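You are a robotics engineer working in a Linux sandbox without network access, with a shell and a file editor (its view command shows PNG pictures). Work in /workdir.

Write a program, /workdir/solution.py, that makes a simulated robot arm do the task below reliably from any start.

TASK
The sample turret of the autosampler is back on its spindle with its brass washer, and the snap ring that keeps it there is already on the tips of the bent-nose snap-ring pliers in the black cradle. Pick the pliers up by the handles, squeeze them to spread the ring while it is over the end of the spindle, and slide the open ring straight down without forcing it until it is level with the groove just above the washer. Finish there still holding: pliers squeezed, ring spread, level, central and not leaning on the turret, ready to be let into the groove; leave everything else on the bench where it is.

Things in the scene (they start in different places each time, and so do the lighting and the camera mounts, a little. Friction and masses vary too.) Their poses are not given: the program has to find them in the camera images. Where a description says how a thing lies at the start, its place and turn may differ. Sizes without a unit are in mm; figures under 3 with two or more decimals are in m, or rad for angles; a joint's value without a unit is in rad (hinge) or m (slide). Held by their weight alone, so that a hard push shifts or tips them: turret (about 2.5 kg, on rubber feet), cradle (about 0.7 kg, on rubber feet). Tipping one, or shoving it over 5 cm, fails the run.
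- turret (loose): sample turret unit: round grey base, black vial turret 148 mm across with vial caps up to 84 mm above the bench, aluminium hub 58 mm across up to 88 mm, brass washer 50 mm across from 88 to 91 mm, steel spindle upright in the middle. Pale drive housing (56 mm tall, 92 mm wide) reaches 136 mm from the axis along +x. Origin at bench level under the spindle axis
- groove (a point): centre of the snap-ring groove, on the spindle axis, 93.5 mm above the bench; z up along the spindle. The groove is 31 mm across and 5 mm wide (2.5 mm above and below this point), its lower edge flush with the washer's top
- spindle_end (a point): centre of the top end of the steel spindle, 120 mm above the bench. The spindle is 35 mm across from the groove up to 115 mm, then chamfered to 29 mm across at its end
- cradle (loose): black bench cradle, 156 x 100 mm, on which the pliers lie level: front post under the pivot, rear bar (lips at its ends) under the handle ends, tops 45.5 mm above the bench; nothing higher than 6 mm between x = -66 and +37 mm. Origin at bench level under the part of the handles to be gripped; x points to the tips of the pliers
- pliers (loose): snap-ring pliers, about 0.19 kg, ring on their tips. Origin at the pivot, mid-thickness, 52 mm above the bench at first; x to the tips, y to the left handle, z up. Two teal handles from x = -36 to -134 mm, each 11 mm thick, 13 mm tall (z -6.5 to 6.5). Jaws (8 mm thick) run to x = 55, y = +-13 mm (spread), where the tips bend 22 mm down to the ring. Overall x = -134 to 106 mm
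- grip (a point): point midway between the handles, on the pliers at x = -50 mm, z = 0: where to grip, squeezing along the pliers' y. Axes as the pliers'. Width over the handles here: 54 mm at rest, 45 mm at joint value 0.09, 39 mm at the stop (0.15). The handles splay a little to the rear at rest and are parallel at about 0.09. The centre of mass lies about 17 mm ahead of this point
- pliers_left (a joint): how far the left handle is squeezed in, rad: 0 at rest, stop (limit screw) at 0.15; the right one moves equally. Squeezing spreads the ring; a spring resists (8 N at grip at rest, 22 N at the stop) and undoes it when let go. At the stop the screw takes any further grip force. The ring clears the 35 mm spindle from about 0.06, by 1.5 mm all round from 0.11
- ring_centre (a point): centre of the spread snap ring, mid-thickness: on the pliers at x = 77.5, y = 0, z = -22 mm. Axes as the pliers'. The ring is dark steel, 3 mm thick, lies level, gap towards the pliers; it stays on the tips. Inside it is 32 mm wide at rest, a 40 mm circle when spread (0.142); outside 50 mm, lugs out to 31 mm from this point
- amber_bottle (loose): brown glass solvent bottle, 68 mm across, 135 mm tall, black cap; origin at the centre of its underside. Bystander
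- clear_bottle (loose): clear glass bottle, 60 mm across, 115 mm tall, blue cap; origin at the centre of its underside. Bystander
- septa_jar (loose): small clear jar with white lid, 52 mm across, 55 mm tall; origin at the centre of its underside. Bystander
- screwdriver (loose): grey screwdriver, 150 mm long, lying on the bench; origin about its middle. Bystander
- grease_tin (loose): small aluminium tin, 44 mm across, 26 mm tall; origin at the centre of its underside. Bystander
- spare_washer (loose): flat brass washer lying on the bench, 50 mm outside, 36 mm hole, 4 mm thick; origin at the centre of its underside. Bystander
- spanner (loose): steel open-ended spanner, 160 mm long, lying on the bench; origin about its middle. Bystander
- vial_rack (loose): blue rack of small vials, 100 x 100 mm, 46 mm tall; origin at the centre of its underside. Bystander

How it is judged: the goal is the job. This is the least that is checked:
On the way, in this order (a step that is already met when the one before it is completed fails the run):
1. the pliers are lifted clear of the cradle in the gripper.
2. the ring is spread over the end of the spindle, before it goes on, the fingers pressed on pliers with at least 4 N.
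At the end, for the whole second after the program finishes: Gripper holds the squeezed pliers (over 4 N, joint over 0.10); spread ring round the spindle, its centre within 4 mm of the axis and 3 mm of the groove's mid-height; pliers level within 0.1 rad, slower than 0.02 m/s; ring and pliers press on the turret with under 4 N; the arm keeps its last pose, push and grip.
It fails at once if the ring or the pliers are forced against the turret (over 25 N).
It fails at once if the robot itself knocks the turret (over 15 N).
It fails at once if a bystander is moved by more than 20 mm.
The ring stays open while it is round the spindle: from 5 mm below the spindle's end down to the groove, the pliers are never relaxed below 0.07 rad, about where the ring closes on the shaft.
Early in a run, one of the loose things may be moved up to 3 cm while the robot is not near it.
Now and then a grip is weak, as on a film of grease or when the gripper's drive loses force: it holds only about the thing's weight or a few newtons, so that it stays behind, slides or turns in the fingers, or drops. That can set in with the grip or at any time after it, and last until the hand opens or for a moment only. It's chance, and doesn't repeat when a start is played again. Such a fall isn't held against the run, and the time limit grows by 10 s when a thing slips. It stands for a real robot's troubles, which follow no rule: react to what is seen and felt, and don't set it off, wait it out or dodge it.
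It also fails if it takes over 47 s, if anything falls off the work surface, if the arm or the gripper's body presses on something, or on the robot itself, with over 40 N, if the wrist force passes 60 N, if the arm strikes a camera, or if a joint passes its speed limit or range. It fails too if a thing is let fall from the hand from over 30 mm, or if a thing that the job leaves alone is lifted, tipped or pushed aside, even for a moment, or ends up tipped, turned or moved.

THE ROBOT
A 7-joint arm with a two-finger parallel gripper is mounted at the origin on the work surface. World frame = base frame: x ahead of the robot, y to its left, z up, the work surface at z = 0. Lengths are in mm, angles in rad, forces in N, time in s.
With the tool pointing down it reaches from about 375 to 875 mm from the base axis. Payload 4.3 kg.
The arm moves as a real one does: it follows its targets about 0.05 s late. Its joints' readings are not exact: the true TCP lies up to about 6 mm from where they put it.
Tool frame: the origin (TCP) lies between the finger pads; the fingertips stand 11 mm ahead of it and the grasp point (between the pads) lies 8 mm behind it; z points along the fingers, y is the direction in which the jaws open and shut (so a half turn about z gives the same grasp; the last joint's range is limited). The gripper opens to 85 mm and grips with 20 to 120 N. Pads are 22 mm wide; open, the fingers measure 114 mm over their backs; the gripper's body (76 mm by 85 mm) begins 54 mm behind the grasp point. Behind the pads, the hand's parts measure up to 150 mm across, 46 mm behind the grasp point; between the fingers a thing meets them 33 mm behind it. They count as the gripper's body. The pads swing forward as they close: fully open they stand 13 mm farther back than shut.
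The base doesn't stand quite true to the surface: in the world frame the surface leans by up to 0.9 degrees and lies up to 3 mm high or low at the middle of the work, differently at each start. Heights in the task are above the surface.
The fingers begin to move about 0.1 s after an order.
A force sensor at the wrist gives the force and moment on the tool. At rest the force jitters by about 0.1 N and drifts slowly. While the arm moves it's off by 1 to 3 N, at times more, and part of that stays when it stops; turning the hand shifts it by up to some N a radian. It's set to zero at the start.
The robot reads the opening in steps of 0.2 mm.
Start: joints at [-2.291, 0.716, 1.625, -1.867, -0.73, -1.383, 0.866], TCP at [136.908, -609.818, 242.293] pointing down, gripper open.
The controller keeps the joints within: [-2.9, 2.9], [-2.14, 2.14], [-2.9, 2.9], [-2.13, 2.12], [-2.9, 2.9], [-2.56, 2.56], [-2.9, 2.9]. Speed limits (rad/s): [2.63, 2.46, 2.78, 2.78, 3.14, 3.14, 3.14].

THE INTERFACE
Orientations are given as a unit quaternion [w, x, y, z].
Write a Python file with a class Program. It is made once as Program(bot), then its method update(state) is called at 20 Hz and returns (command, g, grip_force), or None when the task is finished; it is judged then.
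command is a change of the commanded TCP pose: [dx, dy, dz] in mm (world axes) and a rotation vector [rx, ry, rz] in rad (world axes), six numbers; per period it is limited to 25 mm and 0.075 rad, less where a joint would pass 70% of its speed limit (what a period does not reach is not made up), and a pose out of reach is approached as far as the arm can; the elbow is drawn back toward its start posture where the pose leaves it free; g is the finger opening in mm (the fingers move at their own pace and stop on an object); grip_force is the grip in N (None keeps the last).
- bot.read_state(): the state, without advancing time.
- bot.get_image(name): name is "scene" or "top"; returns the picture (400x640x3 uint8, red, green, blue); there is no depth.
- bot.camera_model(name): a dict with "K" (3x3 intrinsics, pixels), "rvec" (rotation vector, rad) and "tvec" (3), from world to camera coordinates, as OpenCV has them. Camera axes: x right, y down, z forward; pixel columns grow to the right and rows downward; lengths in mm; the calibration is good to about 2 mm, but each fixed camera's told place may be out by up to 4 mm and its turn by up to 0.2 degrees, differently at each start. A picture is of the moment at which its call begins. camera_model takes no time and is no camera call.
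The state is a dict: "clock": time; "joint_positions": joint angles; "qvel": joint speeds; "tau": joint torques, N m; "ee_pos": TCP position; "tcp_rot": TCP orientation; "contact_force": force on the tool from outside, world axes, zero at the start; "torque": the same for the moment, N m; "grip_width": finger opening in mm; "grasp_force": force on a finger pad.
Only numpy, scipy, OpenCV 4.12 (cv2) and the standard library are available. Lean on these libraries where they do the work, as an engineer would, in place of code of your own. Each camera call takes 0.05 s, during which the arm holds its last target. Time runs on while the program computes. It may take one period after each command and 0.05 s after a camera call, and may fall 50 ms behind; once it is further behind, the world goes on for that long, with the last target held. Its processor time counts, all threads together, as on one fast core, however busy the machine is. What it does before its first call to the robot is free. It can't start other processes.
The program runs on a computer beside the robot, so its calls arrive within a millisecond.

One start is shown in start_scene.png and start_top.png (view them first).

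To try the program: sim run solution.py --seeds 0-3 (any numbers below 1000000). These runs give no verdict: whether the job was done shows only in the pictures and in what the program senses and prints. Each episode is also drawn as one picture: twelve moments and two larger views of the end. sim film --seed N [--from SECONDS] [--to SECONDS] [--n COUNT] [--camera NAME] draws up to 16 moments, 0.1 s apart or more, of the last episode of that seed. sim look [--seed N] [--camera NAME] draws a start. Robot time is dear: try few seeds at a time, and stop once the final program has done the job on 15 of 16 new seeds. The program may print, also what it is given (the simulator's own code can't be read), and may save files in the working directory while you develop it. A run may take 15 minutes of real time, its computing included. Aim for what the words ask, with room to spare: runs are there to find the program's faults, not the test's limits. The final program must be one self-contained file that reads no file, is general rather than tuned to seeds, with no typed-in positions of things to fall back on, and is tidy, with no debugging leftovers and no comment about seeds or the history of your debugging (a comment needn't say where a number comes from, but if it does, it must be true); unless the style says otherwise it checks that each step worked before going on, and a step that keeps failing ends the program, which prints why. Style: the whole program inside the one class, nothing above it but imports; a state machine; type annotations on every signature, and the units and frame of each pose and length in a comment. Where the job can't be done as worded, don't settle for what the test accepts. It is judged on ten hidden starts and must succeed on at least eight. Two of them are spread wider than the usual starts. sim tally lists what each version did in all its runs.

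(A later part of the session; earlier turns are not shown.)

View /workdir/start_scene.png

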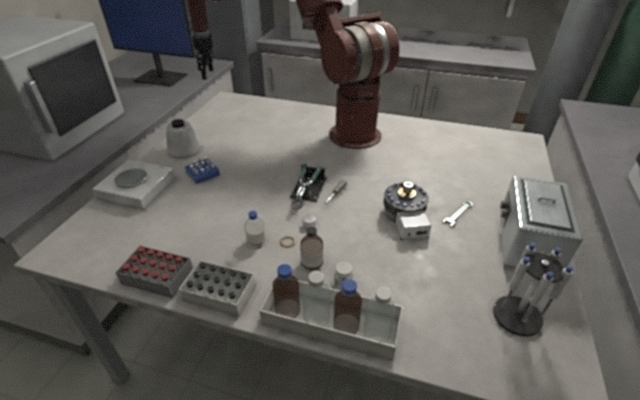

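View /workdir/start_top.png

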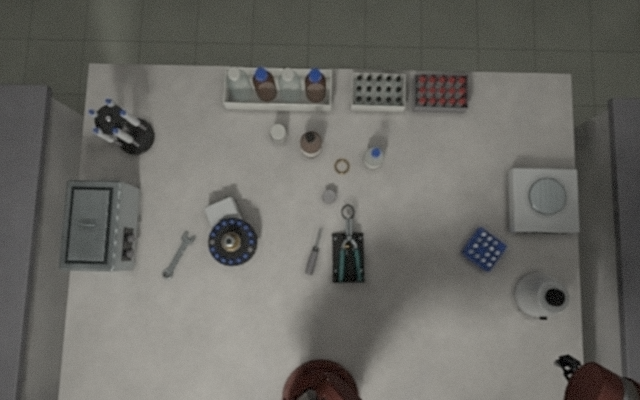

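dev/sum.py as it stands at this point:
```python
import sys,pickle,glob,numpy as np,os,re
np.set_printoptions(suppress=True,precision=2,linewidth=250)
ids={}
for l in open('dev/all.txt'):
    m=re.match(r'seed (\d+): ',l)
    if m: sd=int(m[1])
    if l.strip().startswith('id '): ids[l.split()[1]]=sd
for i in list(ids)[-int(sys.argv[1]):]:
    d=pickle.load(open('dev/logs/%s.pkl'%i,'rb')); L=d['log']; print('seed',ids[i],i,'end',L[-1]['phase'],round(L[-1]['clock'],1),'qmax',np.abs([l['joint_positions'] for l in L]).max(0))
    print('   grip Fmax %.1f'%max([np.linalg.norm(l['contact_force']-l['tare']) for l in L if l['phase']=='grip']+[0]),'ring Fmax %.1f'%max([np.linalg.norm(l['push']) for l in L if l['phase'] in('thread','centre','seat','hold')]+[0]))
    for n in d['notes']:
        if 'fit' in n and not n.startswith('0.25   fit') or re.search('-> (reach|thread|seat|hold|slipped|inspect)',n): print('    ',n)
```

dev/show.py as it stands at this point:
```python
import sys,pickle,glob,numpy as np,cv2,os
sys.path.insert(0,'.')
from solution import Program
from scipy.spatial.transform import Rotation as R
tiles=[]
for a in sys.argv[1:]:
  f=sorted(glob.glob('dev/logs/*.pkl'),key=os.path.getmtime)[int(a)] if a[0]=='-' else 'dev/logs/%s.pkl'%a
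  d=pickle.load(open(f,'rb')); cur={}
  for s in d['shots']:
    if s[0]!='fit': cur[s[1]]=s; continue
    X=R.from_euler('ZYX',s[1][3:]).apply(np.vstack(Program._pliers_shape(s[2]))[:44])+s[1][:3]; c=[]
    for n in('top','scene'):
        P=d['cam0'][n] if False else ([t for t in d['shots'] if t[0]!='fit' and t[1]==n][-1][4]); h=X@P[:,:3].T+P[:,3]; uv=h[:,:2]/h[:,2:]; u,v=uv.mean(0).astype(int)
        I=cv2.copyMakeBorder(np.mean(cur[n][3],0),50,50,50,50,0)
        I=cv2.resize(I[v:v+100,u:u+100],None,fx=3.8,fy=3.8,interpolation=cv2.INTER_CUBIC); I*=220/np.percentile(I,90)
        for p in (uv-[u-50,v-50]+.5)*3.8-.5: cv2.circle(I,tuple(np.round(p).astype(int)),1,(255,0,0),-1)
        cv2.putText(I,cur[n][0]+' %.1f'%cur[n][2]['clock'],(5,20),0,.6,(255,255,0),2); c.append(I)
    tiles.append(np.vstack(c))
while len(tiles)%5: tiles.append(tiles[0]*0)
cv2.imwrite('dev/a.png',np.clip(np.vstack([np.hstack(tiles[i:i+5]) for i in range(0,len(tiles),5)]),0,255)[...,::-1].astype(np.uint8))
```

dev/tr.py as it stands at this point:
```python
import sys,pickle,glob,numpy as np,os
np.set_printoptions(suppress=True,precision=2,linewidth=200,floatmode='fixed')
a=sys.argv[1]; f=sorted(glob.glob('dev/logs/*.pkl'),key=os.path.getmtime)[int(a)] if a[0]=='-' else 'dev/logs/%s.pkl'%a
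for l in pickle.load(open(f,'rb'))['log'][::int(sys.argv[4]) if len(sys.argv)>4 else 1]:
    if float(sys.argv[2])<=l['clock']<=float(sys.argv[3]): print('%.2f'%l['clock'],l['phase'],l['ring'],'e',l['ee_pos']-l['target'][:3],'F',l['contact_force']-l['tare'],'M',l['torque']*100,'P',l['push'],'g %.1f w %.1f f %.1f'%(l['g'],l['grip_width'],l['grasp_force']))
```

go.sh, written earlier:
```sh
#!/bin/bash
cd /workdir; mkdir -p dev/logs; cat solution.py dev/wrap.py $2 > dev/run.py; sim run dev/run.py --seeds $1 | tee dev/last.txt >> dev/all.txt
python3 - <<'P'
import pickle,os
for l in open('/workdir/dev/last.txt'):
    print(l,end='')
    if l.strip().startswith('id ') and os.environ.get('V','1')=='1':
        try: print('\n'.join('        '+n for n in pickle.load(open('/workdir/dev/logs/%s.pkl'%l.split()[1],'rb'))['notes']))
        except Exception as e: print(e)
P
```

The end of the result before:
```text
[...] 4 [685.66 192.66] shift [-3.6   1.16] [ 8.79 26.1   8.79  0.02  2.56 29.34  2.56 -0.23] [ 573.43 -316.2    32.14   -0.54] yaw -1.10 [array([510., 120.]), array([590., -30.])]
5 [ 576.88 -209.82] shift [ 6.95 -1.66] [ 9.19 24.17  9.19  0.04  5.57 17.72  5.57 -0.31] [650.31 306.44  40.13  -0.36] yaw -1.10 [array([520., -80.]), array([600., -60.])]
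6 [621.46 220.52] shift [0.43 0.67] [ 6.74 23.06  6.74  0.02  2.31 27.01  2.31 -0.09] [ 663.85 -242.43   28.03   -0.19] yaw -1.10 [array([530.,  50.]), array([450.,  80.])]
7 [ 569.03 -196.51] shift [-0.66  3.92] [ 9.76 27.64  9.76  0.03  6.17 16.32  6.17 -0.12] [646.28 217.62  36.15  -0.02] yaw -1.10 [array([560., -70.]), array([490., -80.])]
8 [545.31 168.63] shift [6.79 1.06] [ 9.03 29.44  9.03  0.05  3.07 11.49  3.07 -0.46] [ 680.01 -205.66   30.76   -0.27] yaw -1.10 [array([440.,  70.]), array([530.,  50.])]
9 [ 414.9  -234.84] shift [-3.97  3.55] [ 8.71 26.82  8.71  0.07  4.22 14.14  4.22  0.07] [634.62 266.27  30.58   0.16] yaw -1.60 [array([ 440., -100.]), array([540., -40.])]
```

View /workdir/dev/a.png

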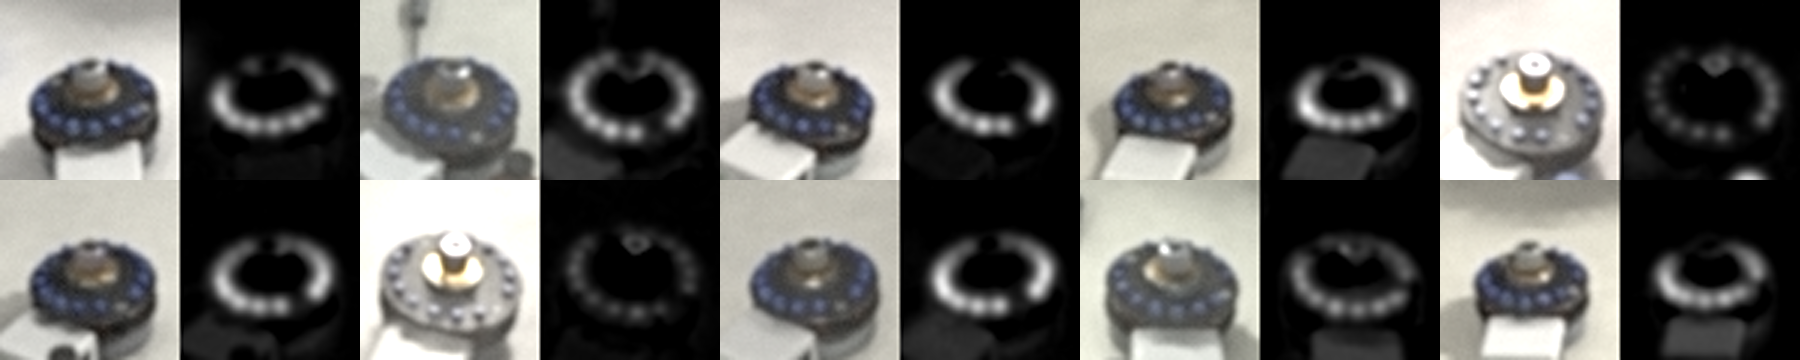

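```bash
cd /workdir; for s in 4 6 8-10; do V=0 dev/go.sh $s | grep -v -e drawn -e printed; done; python3 dev/sum.py 5; python3 dev/show.py $(grep ' id ' dev/all.txt | tail -5 | head -2| awk '{print $2}')
```

View /workdir/dev/a.png

```text
seed 4: stopped at 47.00 s: out of time (47.0 s, 0.9 s of it while the program computed)
  peaks (forces smoothed over 0.04 s; joint_speed as a share of its limit): {'wrist_N': 18.86, 'joint_speed': 0.67}
    id 222448_23694
    11.8 s, inspect: the ring is not seen where the hand should hold it
    22.2 s, grip: the fingers landed on something
    37.0 s, inspect: the ring is not seen where the hand should hold it
1 run
seed 6: ran (27.98 s, 0.43 s of it while the program computed)
  peaks (forces smoothed over 0.04 s; joint_speed as a share of its limit): {'wrist_N': 8.75, 'joint_speed': 0.45}
    id 222581_26112
    26.7 s, hold: the ring is held spread, level with the groove
1 run
seed 8: ran (29.95 s, 0.55 s of it while the program computed)
  peaks (forces smoothed over 0.04 s; joint_speed as a share of its limit): {'wrist_N': 4.44, 'joint_speed': 0.37}
    id 222668_27551
    28.6 s, hold: the ring is held spread, level with the groove
seed 9: ran (28.07 s, 0.52 s of it while the program computed)
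  peaks (forces smoothed over 0.04 s; joint_speed as a share of its limit): {'wrist_N': 6.3, 'joint_speed': 0.43}
    id 222669_27552
    26.8 s, hold: the ring is held spread, level with the groove
seed 10: ran (38.55 s, 0.5 s of it while the program computed)
  peaks (forces smoothed over 0.04 s; joint_speed as a share of its limit): {'wrist_N': 7.61, 'joint_speed': 0.44}
    id 222669_27555
    29.8 s, hold: the ring is not yet at rest and free
    32.2 s, hold: the ring is not yet at rest and free
    34.8 s, hold: the ring is not yet at rest and free
    37.2 s, hold: the ring is not yet at rest and free
    37.2 s, hold: giving up: 'hold' keeps being needed
3 run
seed 4 222448_23694 end grip 46.9 qmax [2.29 0.72 1.71 2.13 0.73 1.38 2.08]
   grip Fmax 34.5 ring Fmax 0.0
     0.25 -> reach w 84.9 f 0.0 off [0. 0. 0.] ring [ 164.72 -734.02  228.81] sp [685.66 192.66] yaw 0.00
     2.91   fit [ 573.62 -316.43   32.14] [-49.03   0.     0.  ] d [ 0.18 -0.23  0.  ] [0.01 0.66 0.35 0.6 ]
     8.91 -> inspect w 49.6 f 10.8 off [0. 0. 0.] ring [ 577.29 -311.76  164.59] sp [685.66 192.66] yaw 0.00
     11.82   fit [506.52 112.62 180.64] [-109.9    -4.42    0.  ] d [-3.54 -7.69 15.15] [0.03 1.06 0.05 0.11]
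     18.14 -> reach w 67.5 f 0.0 off [0. 0. 0.] ring [ 576.71 -309.59   33.45] sp [703.93 184.08] yaw -1.10
     19.89   fit [ 571.43 -319.91   32.14] [-46.49   0.     0.  ] d [-2.19 -3.48 -0.  ] [0.01 0.57 0.33 0.67]
     25.94   fit [ 568.34 -321.27   30.  ] [-49.92   0.     0.  ] d [-3.08 -1.37 -2.14] [1.27 1.15]
     25.94   fit [ 568.93 -321.92   32.41] [-49.63   6.19 -12.19] d [-2.5  -2.02  0.27] [1.24 1.12 0.32 0.63]
     25.94 -> reach w 84.9 f 0.0 off [0. 0. 0.] ring [ 201.95 -656.75  226.99] sp [703.93 184.08] yaw -1.10
     28.33   fit [ 570.27 -324.23   32.25] [-51.57   6.19   0.  ] d [ 1.34 -2.31 -0.16] [ 0.07 -0.14  0.3   0.63]
     34.10 -> inspect w 49.9 f 14.2 off [0. 0. 0.] ring [ 571.24 -324.55  156.27] sp [703.93 184.08] yaw -1.10
     37.00   fit [518.15 121.68 181.76] [-109.88   -6.42    0.  ] d [ 7.98  1.08 16.19] [-0.    1.11  0.06  0.09]
     43.33 -> reach w 67.5 f 0.0 off [0. 0. 0.] ring [ 571.34 -322.47   33.76] sp [703.68 183.92] yaw -1.10
     45.02   fit [ 573.78 -320.2    32.25] [-41.88   6.19   0.  ] d [3.51 4.03 0.  ] [ 0.   -0.11  0.3   0.7 ]
seed 6 222581_26112 end done 26.7 qmax [2.29 0.95 1.7  2.12 1.04 1.38 2.56]
   grip Fmax 7.3 ring Fmax 7.4
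     0.25 -> reach w 84.9 f 0.0 off [0. 0. 0.] ring [ 164.72 -734.02  228.81] sp [621.46 220.52] yaw 0.00
     3.06   fit [ 663.45 -242.75   28.03] [-18.91   0.     0.  ] d [-0.4  -0.33  0.  ] [0.   0.84 0.29 0.8 ]
     9.42 -> inspect w 49.6 f 10.9 off [0. 0. 0.] ring [ 665.04 -240.03  164.05] sp [621.46 220.52] yaw 0.00
     12.08   fit [532.45  48.87 164.61] [-109.84    5.39    0.  ] d [ 2.21 -1.76 -0.88] [0.   1.07 0.12 0.55]
     14.48   fit [648.07 218.   182.18] [-109.78    1.31    0.  ] d [ 2.39 -0.55  0.  ] [0.1  0.86]
     16.68 -> thread w 36.0 f 100.2 off [ 3.91 -3.24  3.03] ring [645.65 217.94 130.46] sp [645.52 218.12] yaw -1.10
     23.68 -> seat w 36.0 f 100.1 off [ 3.93 -4.08  3.03] ring [645.89 218.66 105.93] sp [645.52 218.12] yaw -1.10
     25.58 -> hold w 36.0 f 100.3 off [ 3.93 -4.08  3.65] ring [645.55 218.13  91.82] sp [645.52 218.12] yaw -1.10
seed 8 222668_27551 end done 28.6 qmax [2.29 0.87 1.68 2.12 1.05 1.38 2.3 ]
   grip Fmax 2.5 ring Fmax 4.4
     0.25 -> reach w 84.9 f 0.0 off [0. 0. 0.] ring [ 164.73 -734.04  228.86] sp [545.31 168.63] yaw 0.00
     3.16   fit [ 679.83 -205.64   30.76] [-26.7   0.    0. ] d [-0.18  0.02  0.  ] [0.   0.61 0.33 0.72]
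     9.47 -> inspect w 49.6 f 11.0 off [0. 0. 0.] ring [ 682.03 -201.32  164.36] sp [545.31 168.63] yaw 0.00
     13.80   fit [448.49  69.46 163.09] [-110.03    3.99    0.  ] d [ 8.55  0.   -2.28] [0.   1.14 0.18 0.64]
     16.39   fit [559.18 171.4  182.18] [-109.83   -0.11    0.  ] d [-1.41 -0.1   0.  ] [0.18 0.88]
     18.85 -> thread w 35.5 f 100.0 off [ 8.36 -0.94 -0.11] ring [560.45 171.38 130.42] sp [560.25 171.38] yaw -1.10
     25.35 -> seat w 35.5 f 100.0 off [ 9.1  -3.06 -0.11] ring [560.23 170.54 105.76] sp [560.25 171.38] yaw -1.10
     27.30 -> hold w 35.5 f 100.1 off [ 9.1  -3.06  0.88] ring [560.2  171.19  91.87] sp [560.25 171.38] yaw -1.10
seed 9 222669_27552 end done 26.8 qmax [2.29 0.76 1.7  2.12 0.91 1.38 1.7 ]
   grip Fmax 6.4 ring Fmax 3.3
     0.25 -> reach w 84.9 f 0.0 off [0. 0. 0.] ring [ 164.73 -734.03  228.81] sp [ 414.9  -234.84] yaw 0.00
     4.91   fit [634.6  266.3   30.58] [17.02  0.    0.  ] d [-0.01  0.03  0.  ] [0.   0.93 0.72 0.85]
     10.72 -> inspect w 49.6 f 11.7 off [0. 0. 0.] ring [634.72 270.04 164.5 ] sp [ 414.9  -234.84] yaw 0.00
     14.64   fit [448.26 -93.48 160.44] [-145.01    4.12    0.  ] d [ 8.26  6.74 -4.93] [0.   1.11 0.4  0.7 ]
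     16.46   fit [ 431.54 -227.56  182.35] [-145.11   -0.16    0.  ] d [-1.08 -0.01  0.  ] [0.5 0.7]
     18.72 -> thread w 36.0 f 101.2 off [ 7.89  5.72 -2.63] ring [ 432.25 -227.42  130.36] sp [ 432.35 -227.54] yaw -1.45
     24.37 -> seat w 36.0 f 101.2 off [ 6.25  4.74 -2.63] ring [ 432.38 -228.98  106.16] sp [ 432.35 -227.54] yaw -1.45
     25.97 -> hold w 36.0 f 101.3 off [ 6.25  4.74 -3.84] ring [ 433.03 -227.87   91.77] sp [ 432.35 -227.54] yaw -1.45
seed 10 222669_27555 end failed 37.2 qmax [2.29 1.07 1.7  2.12 1.15 1.48 2.36]
   grip Fmax 7.4 ring Fmax 4.7
     0.25 -> reach w 84.9 f 0.0 off [0. 0. 0.] ring [ 164.71 -734.03  228.81] sp [596.09 162.47] yaw 0.00
     3.41   fit [ 692.85 -199.15   26.09] [56.15  0.    0.  ] d [-0.05  0.06  0.  ] [0.   0.97 0.48 0.71]
     10.56 -> inspect w 49.6 f 11.6 off [0. 0. 0.] ring [ 692.28 -197.63  163.03] sp [596.09 162.47] yaw 0.00
     14.48   fit [483.6  157.82 165.6 ] [-110.08    5.86    0.  ] d [13.17 -1.76  0.18] [0.   0.89 0.19 0.75]
     16.89   fit [602.36 141.66 182.42] [-109.85   -0.01    0.  ] d [-1.22 -1.44  0.  ] [0.16 0.92]
     19.15 -> thread w 35.3 f 99.0 off [13.3  -3.76  4.66] ring [603.98 142.66 130.99] sp [603.65 142.75] yaw -1.10
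     25.55 -> seat w 35.3 f 99.2 off [13.92 -4.24  4.66] ring [603.74 141.96 105.51] sp [603.65 142.75] yaw -1.10
     27.25 -> hold w 35.3 f 99.2 off [13.92 -4.24  4.23] ring [603.5  142.64  91.67] sp [603.65 142.75] yaw -1.10
     29.75 -> hold w 35.3 f 98.9 off [13.92 -4.24  4.23] ring [603.11 142.28  92.92] sp [603.65 142.75] yaw -1.10
     32.25 -> hold w 35.3 f 98.9 off [13.92 -4.24  4.23] ring [603.1  142.27  92.91] sp [603.65 142.75] yaw -1.10
     34.75 -> hold w 35.3 f 98.9 off [13.92 -4.24  4.23] ring [603.1  142.28  92.92] sp [603.65 142.75] yaw -1.10
     37.25 -> hold w 35.3 f 98.9 off [13.92 -4.24  4.23] ring [603.1  142.28  92.91] sp [603.65 142.75] yaw -1.10
```

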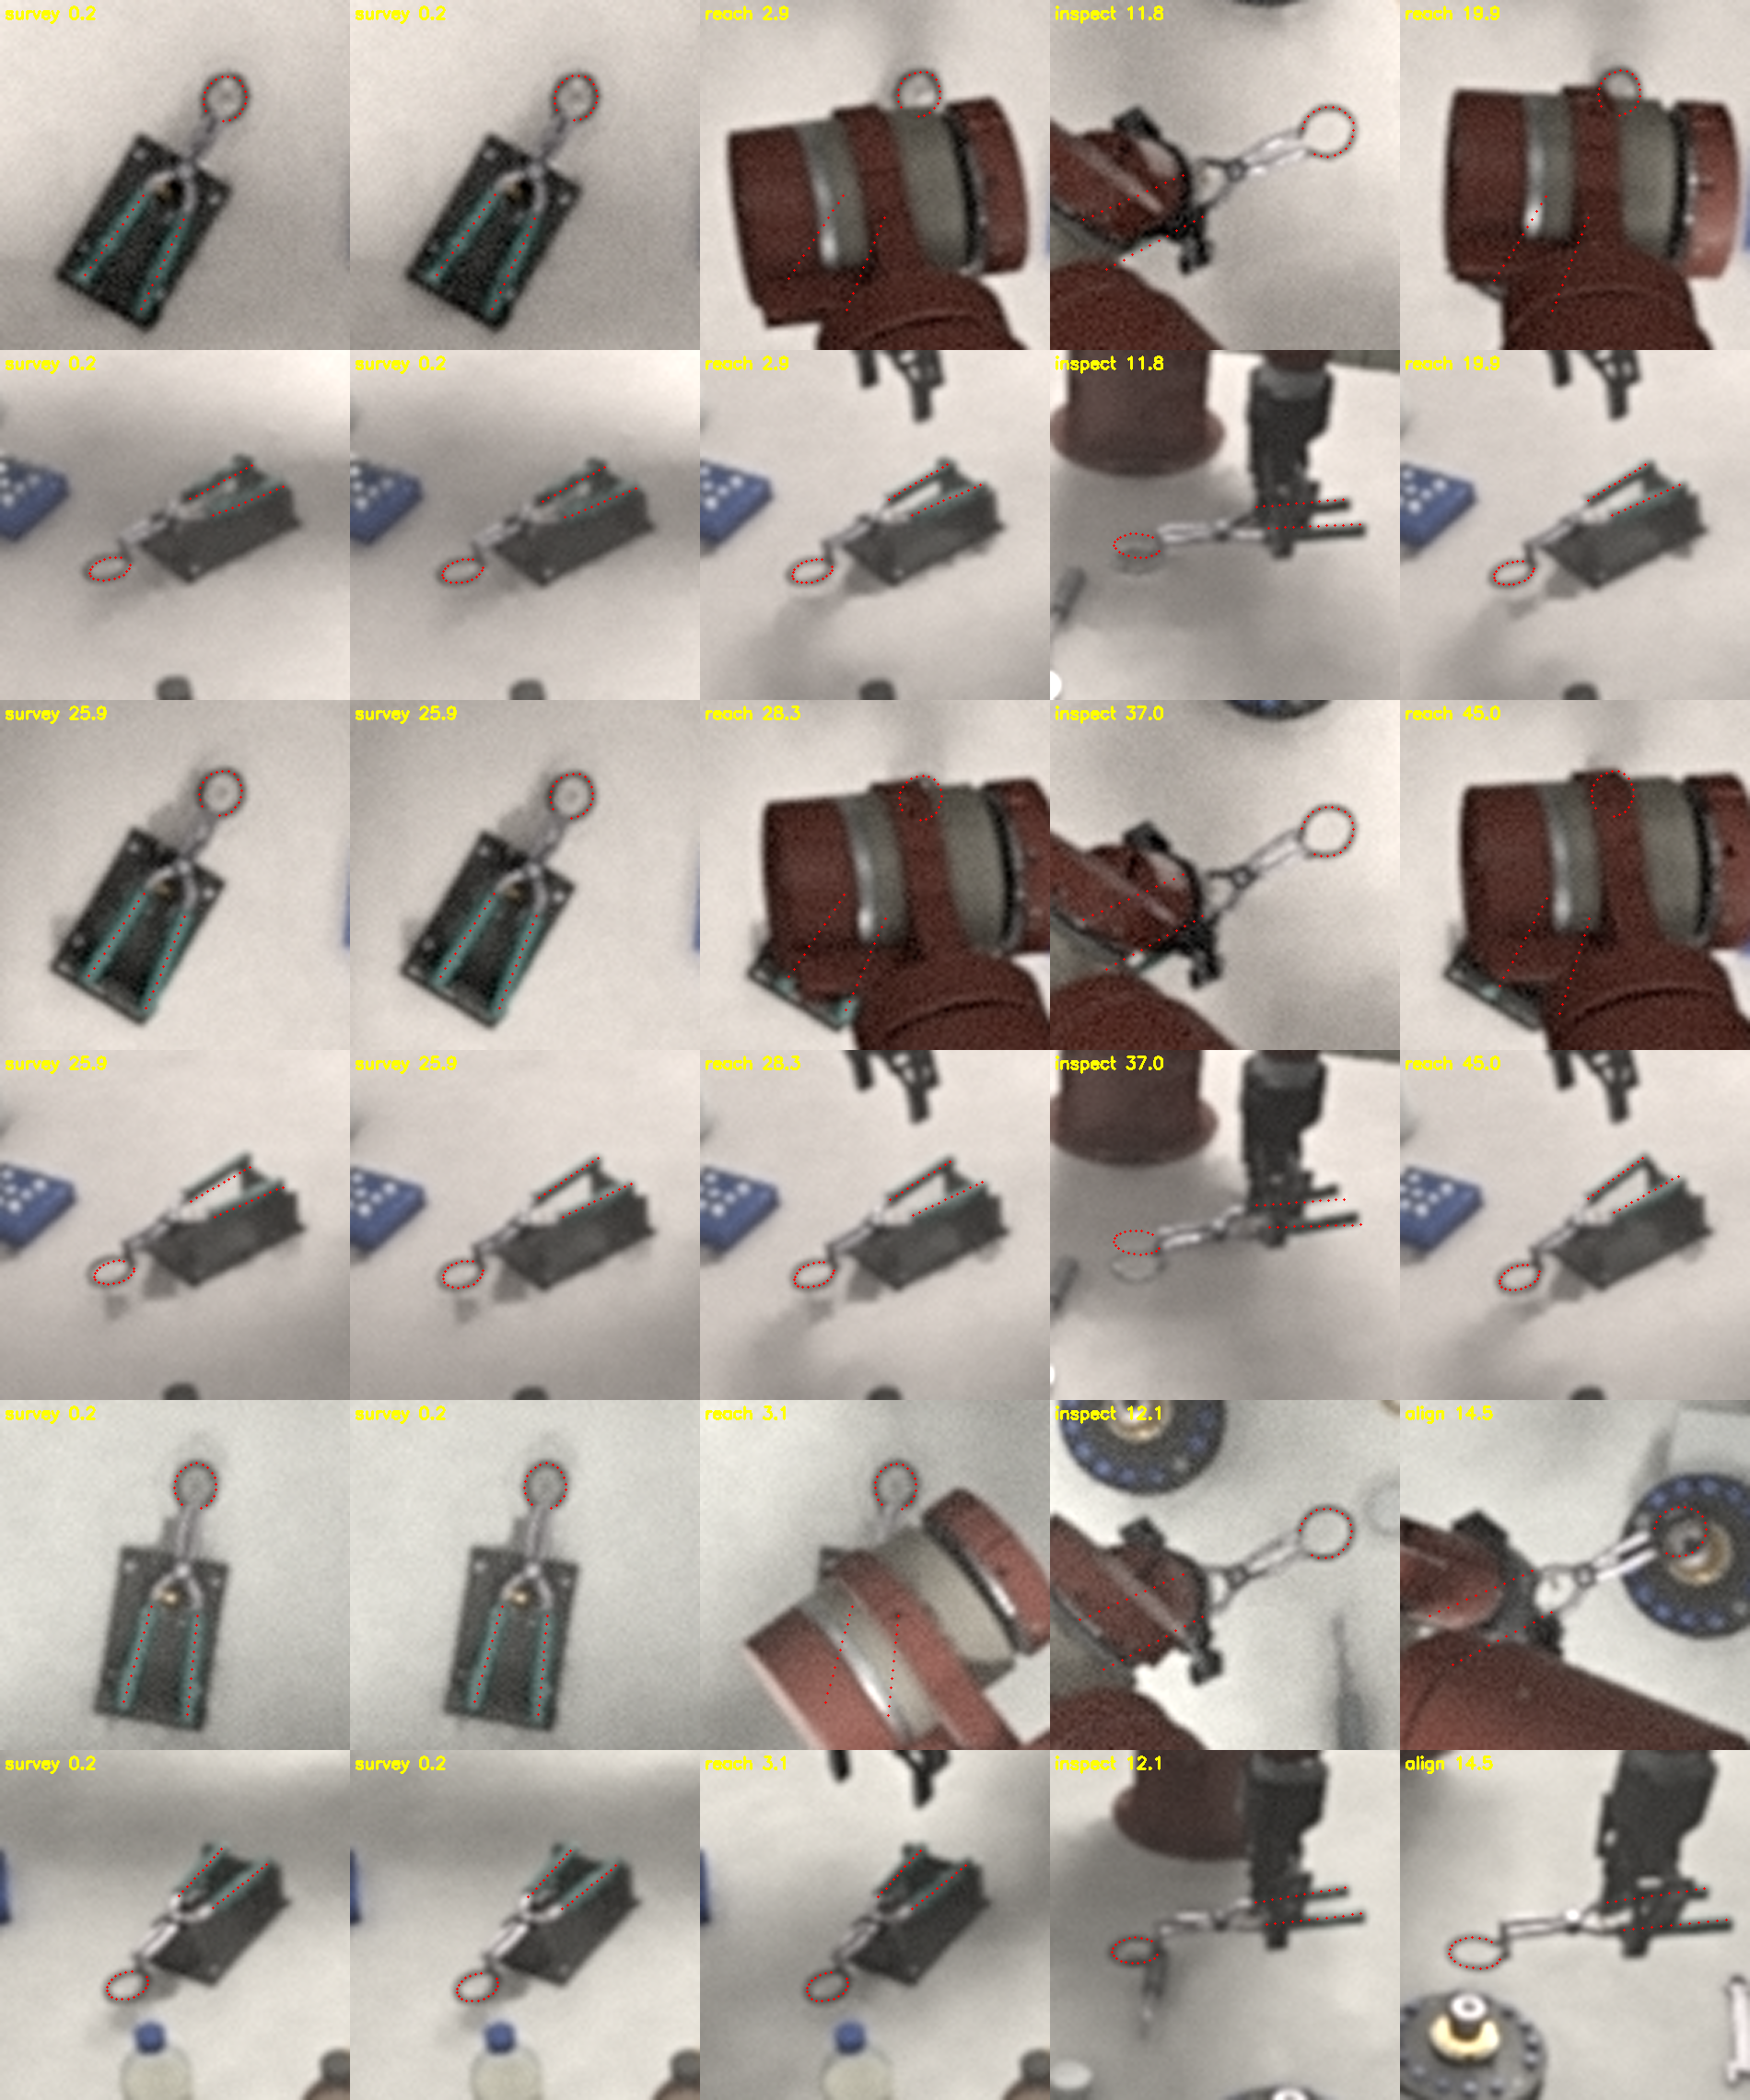

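```bash
cd /workdir; python3 dev/tr.py 222448_23694 16.3 18.6 2; python3 dev/tr.py 222448_23694 21.6 22.6;python3 dev/tr.py 222448_23694 31 33 2; sim film --seed 4 --from 15.5 --to 23 --n 12 --camera scene
```

```text
16.39 put_back [ 618.62 -335.05  102.52] e [ 4.85 -4.33  9.50] F [ 0.15 -0.07  0.35] M [-0.49  2.84 -0.41] P [-0.05 -0.16] g 49.5 w 49.6 f 10.8
16.49 put_back [ 613.13 -332.30   93.66] e [ 4.60 -4.35  9.16] F [-0.64 -1.42  0.87] M [ 0.19  2.98 -0.71] P [-0.05 -0.13] g 49.5 w 49.6 f 10.8
16.59 put_back [ 608.00 -328.13   84.25] e [ 4.85 -3.30  8.64] F [ 1.05 -3.29 -0.80] M [1.42 2.30 0.56] P [-0.02 -0.07] g 49.5 w 49.6 f 10.8
16.69 put_back [ 602.68 -324.25   75.04] e [ 4.91 -2.52  8.20] F [ 1.43 -1.14 -0.09] M [ 2.03  2.34 -0.05] P [-0.02 -0.04] g 49.5 w 49.6 f 10.8
16.79 put_back [ 597.03 -321.13   66.16] e [ 4.43 -2.26  7.63] F [-0.20 -0.23  0.92] M [0.88 1.45 0.54] P [ 0.02 -0.09] g 49.5 w 49.6 f 10.8
16.89 put_back [ 591.41 -318.62   57.82] e [ 3.57 -2.11  6.75] F [0.01 0.44 0.32] M [ 3.87  3.89 -0.48] P [-0.10  0.06] g 49.5 w 49.6 f 10.8
16.99 put_back [ 586.96 -317.27   50.81] e [ 2.95 -3.10  5.81] F [ 0.31 -0.18  0.36] M [1.15 2.49 0.22] P [-0.03 -0.08] g 49.5 w 49.6 f 10.8
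17.09 put_back [ 582.81 -315.82   44.68] e [ 1.91 -3.25  4.55] F [ 0.64  0.05 -0.12] M [ 2.05  3.66 -0.68] P [-0.09 -0.03] g 49.5 w 49.6 f 10.8
17.19 put_back [ 579.55 -313.94   39.65] e [ 0.88 -2.43  3.04] F [0.37 0.18 0.53] M [1.72 3.70 0.39] P [-0.09 -0.05] g 49.5 w 49.6 f 10.8
17.29 put_back [ 577.68 -312.06   36.11] e [ 0.21 -1.38  1.57] F [-0.33 -0.32  0.44] M [2.18 3.43 0.48] P [-0.08 -0.03] g 49.5 w 49.6 f 10.8
17.39 put_back [ 576.90 -310.48   34.11] e [-0.02 -0.04  0.49] F [ 0.48 -0.04  0.48] M [ 3.31  2.44 -0.26] P [-0.03  0.03] g 49.5 w 49.6 f 10.8
17.49 put_back [ 576.84 -309.94   33.60] e [0.02 0.47 0.07] F [0.61 0.00 0.09] M [ 1.54  2.33 -0.63] P [-0.02 -0.06] g 49.5 w 49.6 f 10.8
17.59 put_back [ 576.91 -309.79   33.58] e [0.06 0.60 0.05] F [ 0.56 -0.01  0.28] M [0.49 0.33 0.05] P [ 0.08 -0.11] g 49.5 w 49.6 f 10.8
17.69 put_back [ 576.83 -309.72   33.53] e [0.00 0.68 0.02] F [ 0.74 -0.10  0.26] M [ 0.12 -0.15 -0.46] P [ 0.10 -0.13] g 49.5 w 49.6 f 10.8
17.79 put_back [ 576.77 -309.67   33.50] e [-0.05  0.75  0.01] F [ 0.65 -0.01  0.31] M [-0.33 -0.81 -0.06] P [ 0.14 -0.15] g 53.1 w 49.6 f 10.8
17.89 put_back [ 576.76 -309.64   33.49] e [-0.05  0.79  0.01] F [0.60 0.03 0.27] M [-0.30 -1.28 -0.20] P [ 0.16 -0.15] g 60.4 w 49.6 f 10.8
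17.99 put_back [ 576.75 -309.61   33.48] e [-0.06  0.82  0.00] F [0.74 0.14 2.03] M [ 0.59 -1.16  0.29] P [ 0.16 -0.11] g 67.7 w 56.6 f 0.0
18.09 put_back [ 576.75 -309.60   33.47] e [-0.06  0.83 -0.00] F [ 0.56 -0.03  2.01] M [ 0.51 -1.51  0.39] P [ 0.17 -0.11] g 75.0 w 63.8 f 0.0
18.19 reach [ 576.73 -309.58   33.47] e [-0.08  0.86 -0.80] F [ 0.50 -0.04  2.05] M [-0.31 -1.62  0.35] P [ 0.18 -0.15] g 85.0 w 71.2 f 0.0
18.29 reach [ 576.59 -309.36   33.42] e [-0.23  1.03 -5.52] F [ 0.36 -0.05  1.06] M [ 0.84 -2.31  0.26] P [ 0.21 -0.10] g 85.0 w 80.5 f 0.0
18.39 reach [ 575.08 -310.03   35.74] e [ -1.60   0.60 -13.18] F [ 0.10 -1.45  0.93] M [-1.83 -2.84  1.04] P [ 0.24 -0.23] g 85.0 w 84.9 f 0.0
18.49 reach [ 572.07 -309.47   44.40] e [ -4.51   1.15 -18.94] F [-0.66 -0.23  0.92] M [-0.97  2.12  0.08] P [-0.01 -0.19] g 85.0 w 84.9 f 0.0
18.59 reach [ 573.54 -308.26   61.61] e [ -3.22   2.10 -20.47] F [-1.66 -0.33  0.21] M [ 1.09 -1.94 -0.19] P [ 0.20 -0.08] g 85.0 w 84.9 f 0.0
21.64 grip [ 569.76 -318.38   55.04] e [-1.69  1.31 -1.87] F [-0.14  0.06 -0.76] M [ 0.39 -0.30 -0.11] P [-0.04  0.01] g 85.0 w 84.9 f 0.0
21.69 grip [ 570.27 -318.49   55.29] e [-1.20  1.20 -1.73] F [-0.26 -0.07  0.02] M [-0.80 -0.27 -0.08] P [-0.04 -0.05] g 85.0 w 84.9 f 0.0
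21.74 grip [ 570.43 -318.68   55.73] e [-1.04  1.04 -1.09] F [-0.54  0.26 -0.32] M [-0.64 -0.23  0.13] P [-0.04 -0.05] g 85.0 w 84.9 f 0.0
21.79 grip [ 570.65 -318.95   56.42] e [-0.82  0.80  0.19] F [-0.13 -0.05  0.37] M [-0.50 -0.78  0.14] P [-0.01 -0.04] g 85.0 w 84.9 f 0.0
21.84 grip [ 570.88 -319.20   56.99] e [-0.57  0.60  1.89] F [-0.70  0.38  0.18] M [ 0.73  0.79 -0.54] P [-0.09  0.02] g 85.0 w 84.9 f 0.0
21.89 grip [ 571.54 -319.41   57.32] e [0.08 0.45 3.80] F [-0.64  0.35 -0.46] M [1.38 1.52 0.80] P [-0.13  0.06] g 85.0 w 84.9 f 0.0
21.94 grip [ 572.66 -319.91   57.74] e [ 1.17 -0.03  6.16] F [-0.54  0.09  0.94] M [-0.34 -1.48  0.06] P [ 0.02 -0.03] g 85.0 w 84.9 f 0.0
21.99 grip [ 573.58 -320.65   57.47] e [ 2.07 -0.75  8.31] F [-0.02  0.32  1.02] M [ 0.66 -2.31  0.19] P [0.06 0.02] g 85.0 w 84.9 f 0.0
22.04 grip [ 573.88 -321.46   55.97] e [ 2.37 -1.49  9.75] F [0.45 1.14 0.51] M [ 0.77 -2.55 -0.13] P [0.08 0.02] g 85.0 w 84.9 f 0.0
22.09 grip [ 573.61 -322.12   53.11] e [ 2.15 -2.05 10.26] F [0.21 0.13 0.33] M [-0.39 -0.95  0.66] P [-0.00 -0.03] g 85.0 w 84.9 f 0.0
22.14 grip [ 573.02 -322.44   49.14] e [ 1.62 -2.28  9.88] F [ 0.07 -0.30 -0.12] M [-0.98  0.32 -0.10] P [-0.07 -0.06] g 85.0 w 84.9 f 0.0
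22.19 grip [ 572.97 -322.22   44.74] e [0.00 0.00 0.00] F [14.22 14.73 27.79] M [ 355.93 -279.91  -26.46] P [14.09 17.96] g 85.0 w 85.1 f 15.3
22.24 stand_clear [ 572.87 -321.41   40.51] e [-0.17  0.64 -4.05] F [ 1.74  1.05 -2.42] M [ 4.45 -7.50  1.07] P [0.33 0.21] g 85.0 w 84.9 f 0.0
22.29 stand_clear [ 572.09 -321.50   39.36] e [-0.91  0.58 -4.99] F [-0.08 -0.80 -0.77] M [-2.80  1.60 -0.34] P [-0.13 -0.16] g 85.0 w 84.9 f 0.0
22.34 stand_clear [ 572.67 -321.44   40.46] e [-0.41  0.52 -4.07] F [ 0.60 -0.38 -0.63] M [-0.81 -0.28  0.55] P [-0.04 -0.06] g 85.0 w 84.9 f 0.0
22.39 stand_clear [ 573.24 -321.18   41.98] e [ 0.10  0.68 -2.70] F [1.05 0.09 0.56] M [ 1.44 -0.14  0.90] P [-0.05  0.06] g 85.0 w 84.9 f 0.2
22.44 stand_clear [ 573.81 -320.94   43.48] e [ 0.64  0.89 -1.35] F [ 0.22  0.82 -0.47] M [ 1.04 -0.42  0.36] P [-0.03  0.04] g 85.0 w 84.9 f 0.0
22.49 stand_clear [ 574.30 -320.90   44.70] e [ 1.11  0.93 -0.28] F [-0.04  0.56  0.11] M [ 0.78 -0.52  0.50] P [-0.03  0.02] g 85.0 w 84.9 f 0.0
22.54 stand_clear [ 574.53 -321.11   45.50] e [1.35 0.76 0.30] F [ 0.22  0.39 -0.31] M [ 1.53 -1.25 -0.05] P [0.01 0.06] g 85.0 w 84.9 f 0.0
22.59 stand_clear [ 574.38 -321.51   45.82] e [ 1.23  0.42 -0.07] F [ 0.15 -0.13 -0.64] M [-0.46 -1.11  0.48] P [ 0.00 -0.04] g 85.0 w 84.9 f 0.0
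31.05 grip [ 571.26 -324.34   24.73] e [ 0.88 -0.17 -1.52] F [ 0.25 -0.19 -0.26] M [-2.38 -4.42 -0.17] P [ 0.02 -0.05] g 76.0 w 80.5 f 0.0
31.15 grip [ 571.90 -323.76   26.42] e [ 1.50  0.43 -0.89] F [0.57 0.13 0.01] M [-2.21 -5.23  0.07] P [ 0.06 -0.04] g 73.0 w 77.5 f 0.0
31.25 grip [ 571.22 -323.71   27.54] e [ 0.88  0.50 -0.32] F [ 0.44 -0.67  0.28] M [-2.66 -4.46  0.44] P [ 0.02 -0.07] g 70.5 w 74.5 f 0.0
31.35 grip [ 570.69 -324.04   28.21] e [ 0.39  0.22 -0.12] F [ 0.20 -0.47 -0.21] M [-2.55 -4.51  0.49] P [ 0.03 -0.06] g 68.5 w 71.5 f 0.0
31.45 grip [ 570.14 -324.30   28.47] e [-0.09  0.05 -0.31] F [0.34 0.39 0.14] M [  8.53 -14.46  -2.12] P [0.53 0.50] g 66.5 w 69.6 f 0.4
31.55 grip [ 569.75 -324.24   28.70] e [-0.52 -0.00 -0.48] F [ 0.52 -0.11  0.40] M [  9.62 -13.98  -0.97] P [0.50 0.55] g 64.5 w 67.5 f 0.4
31.65 grip [ 569.76 -323.94   29.18] e [-0.53  0.26 -0.46] F [-0.03  0.51  0.65] M [ 11.31 -11.58  -1.52] P [0.38 0.64] g 62.5 w 65.4 f 0.4
31.75 grip [ 569.75 -323.79   29.71] e [-0.72  0.08 -0.38] F [ 0.31  0.55 -0.01] M [ 13.59 -11.43  -0.44] P [0.38 0.75] g 60.5 w 63.6 f 0.5
31.85 grip [ 569.72 -323.68   30.20] e [-0.73  0.22 -0.33] F [0.52 0.16 0.12] M [  9.36 -10.50  -0.38] P [0.33 0.54] g 58.5 w 61.5 f 0.4
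31.95 grip [ 569.77 -323.42   30.60] e [-0.71  0.43 -0.12] F [0.56 0.04 0.22] M [ 9.51 -9.76 -0.52] P [0.29 0.55] g 57.5 w 59.6 f 0.3
32.05 grip [ 569.71 -323.50   30.87] e [-0.85  0.19 -0.06] F [0.35 0.55 0.45] M [18.45 -8.94  0.27] P [0.25 1.00] g 56.5 w 58.0 f 0.6
32.15 grip [ 569.65 -323.51   30.98] e [-1.09 -0.12 -0.14] F [0.48 0.34 0.58] M [ 13.49 -14.59   2.03] P [0.54 0.75] g 55.5 w 57.1 f 1.1
32.25 grip [ 569.72 -323.34   31.15] e [-1.12 -0.14 -0.27] F [0.70 0.06 1.99] M [ 14.08 -18.29   7.02] P [0.72 0.78] g 54.5 w 56.1 f 6.9
32.35 grip [ 569.70 -323.21   31.40] e [-1.13 -0.00 -0.20] F [-0.21  0.41  0.90] M [15.63  0.67  7.77] P [-0.24  0.86] g 53.5 w 55.2 f 9.7
32.45 grip [ 570.05 -323.52   31.88] e [-0.74 -0.22  0.02] F [-0.69  0.10 -1.65] M [2.79 4.03 0.97] P [-0.41  0.21] g 52.5 w 54.3 f 10.1
32.55 grip [ 570.57 -323.74   32.30] e [-0.19 -0.35  0.15] F [-0.79 -0.42 -1.48] M [-1.84  0.38  0.34] P [-0.22 -0.03] g 51.5 w 53.1 f 11.0
32.65 grip [ 570.80 -323.65   32.51] e [ 0.06 -0.21  0.15] F [-0.61 -0.36 -1.46] M [-5.01  1.13 -0.93] P [-0.26 -0.19] g 50.5 w 52.2 f 11.9
32.75 grip [ 570.94 -323.43   32.69] e [ 0.16 -0.05  0.15] F [ 0.03 -0.39 -1.13] M [-4.76 -2.71 -0.44] P [-0.06 -0.17] g 49.5 w 51.3 f 12.8
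32.85 grip [ 570.79 -323.35   32.85] e [ 0.01 -0.00  0.36] F [-0.60 -0.11 -1.14] M [ 0.38  0.73 -0.17] P [-0.24  0.09] g 49.5 w 50.3 f 13.8
32.95 lift [ 570.81 -323.33   32.91] e [0.02 0.01 0.32] F [-0.57 -0.31 -1.18] M [0.20 2.75 0.02] P [-0.34  0.08] g 49.5 w 49.9 f 14.3
picture: /workdir/pics/part_0_4.png
```

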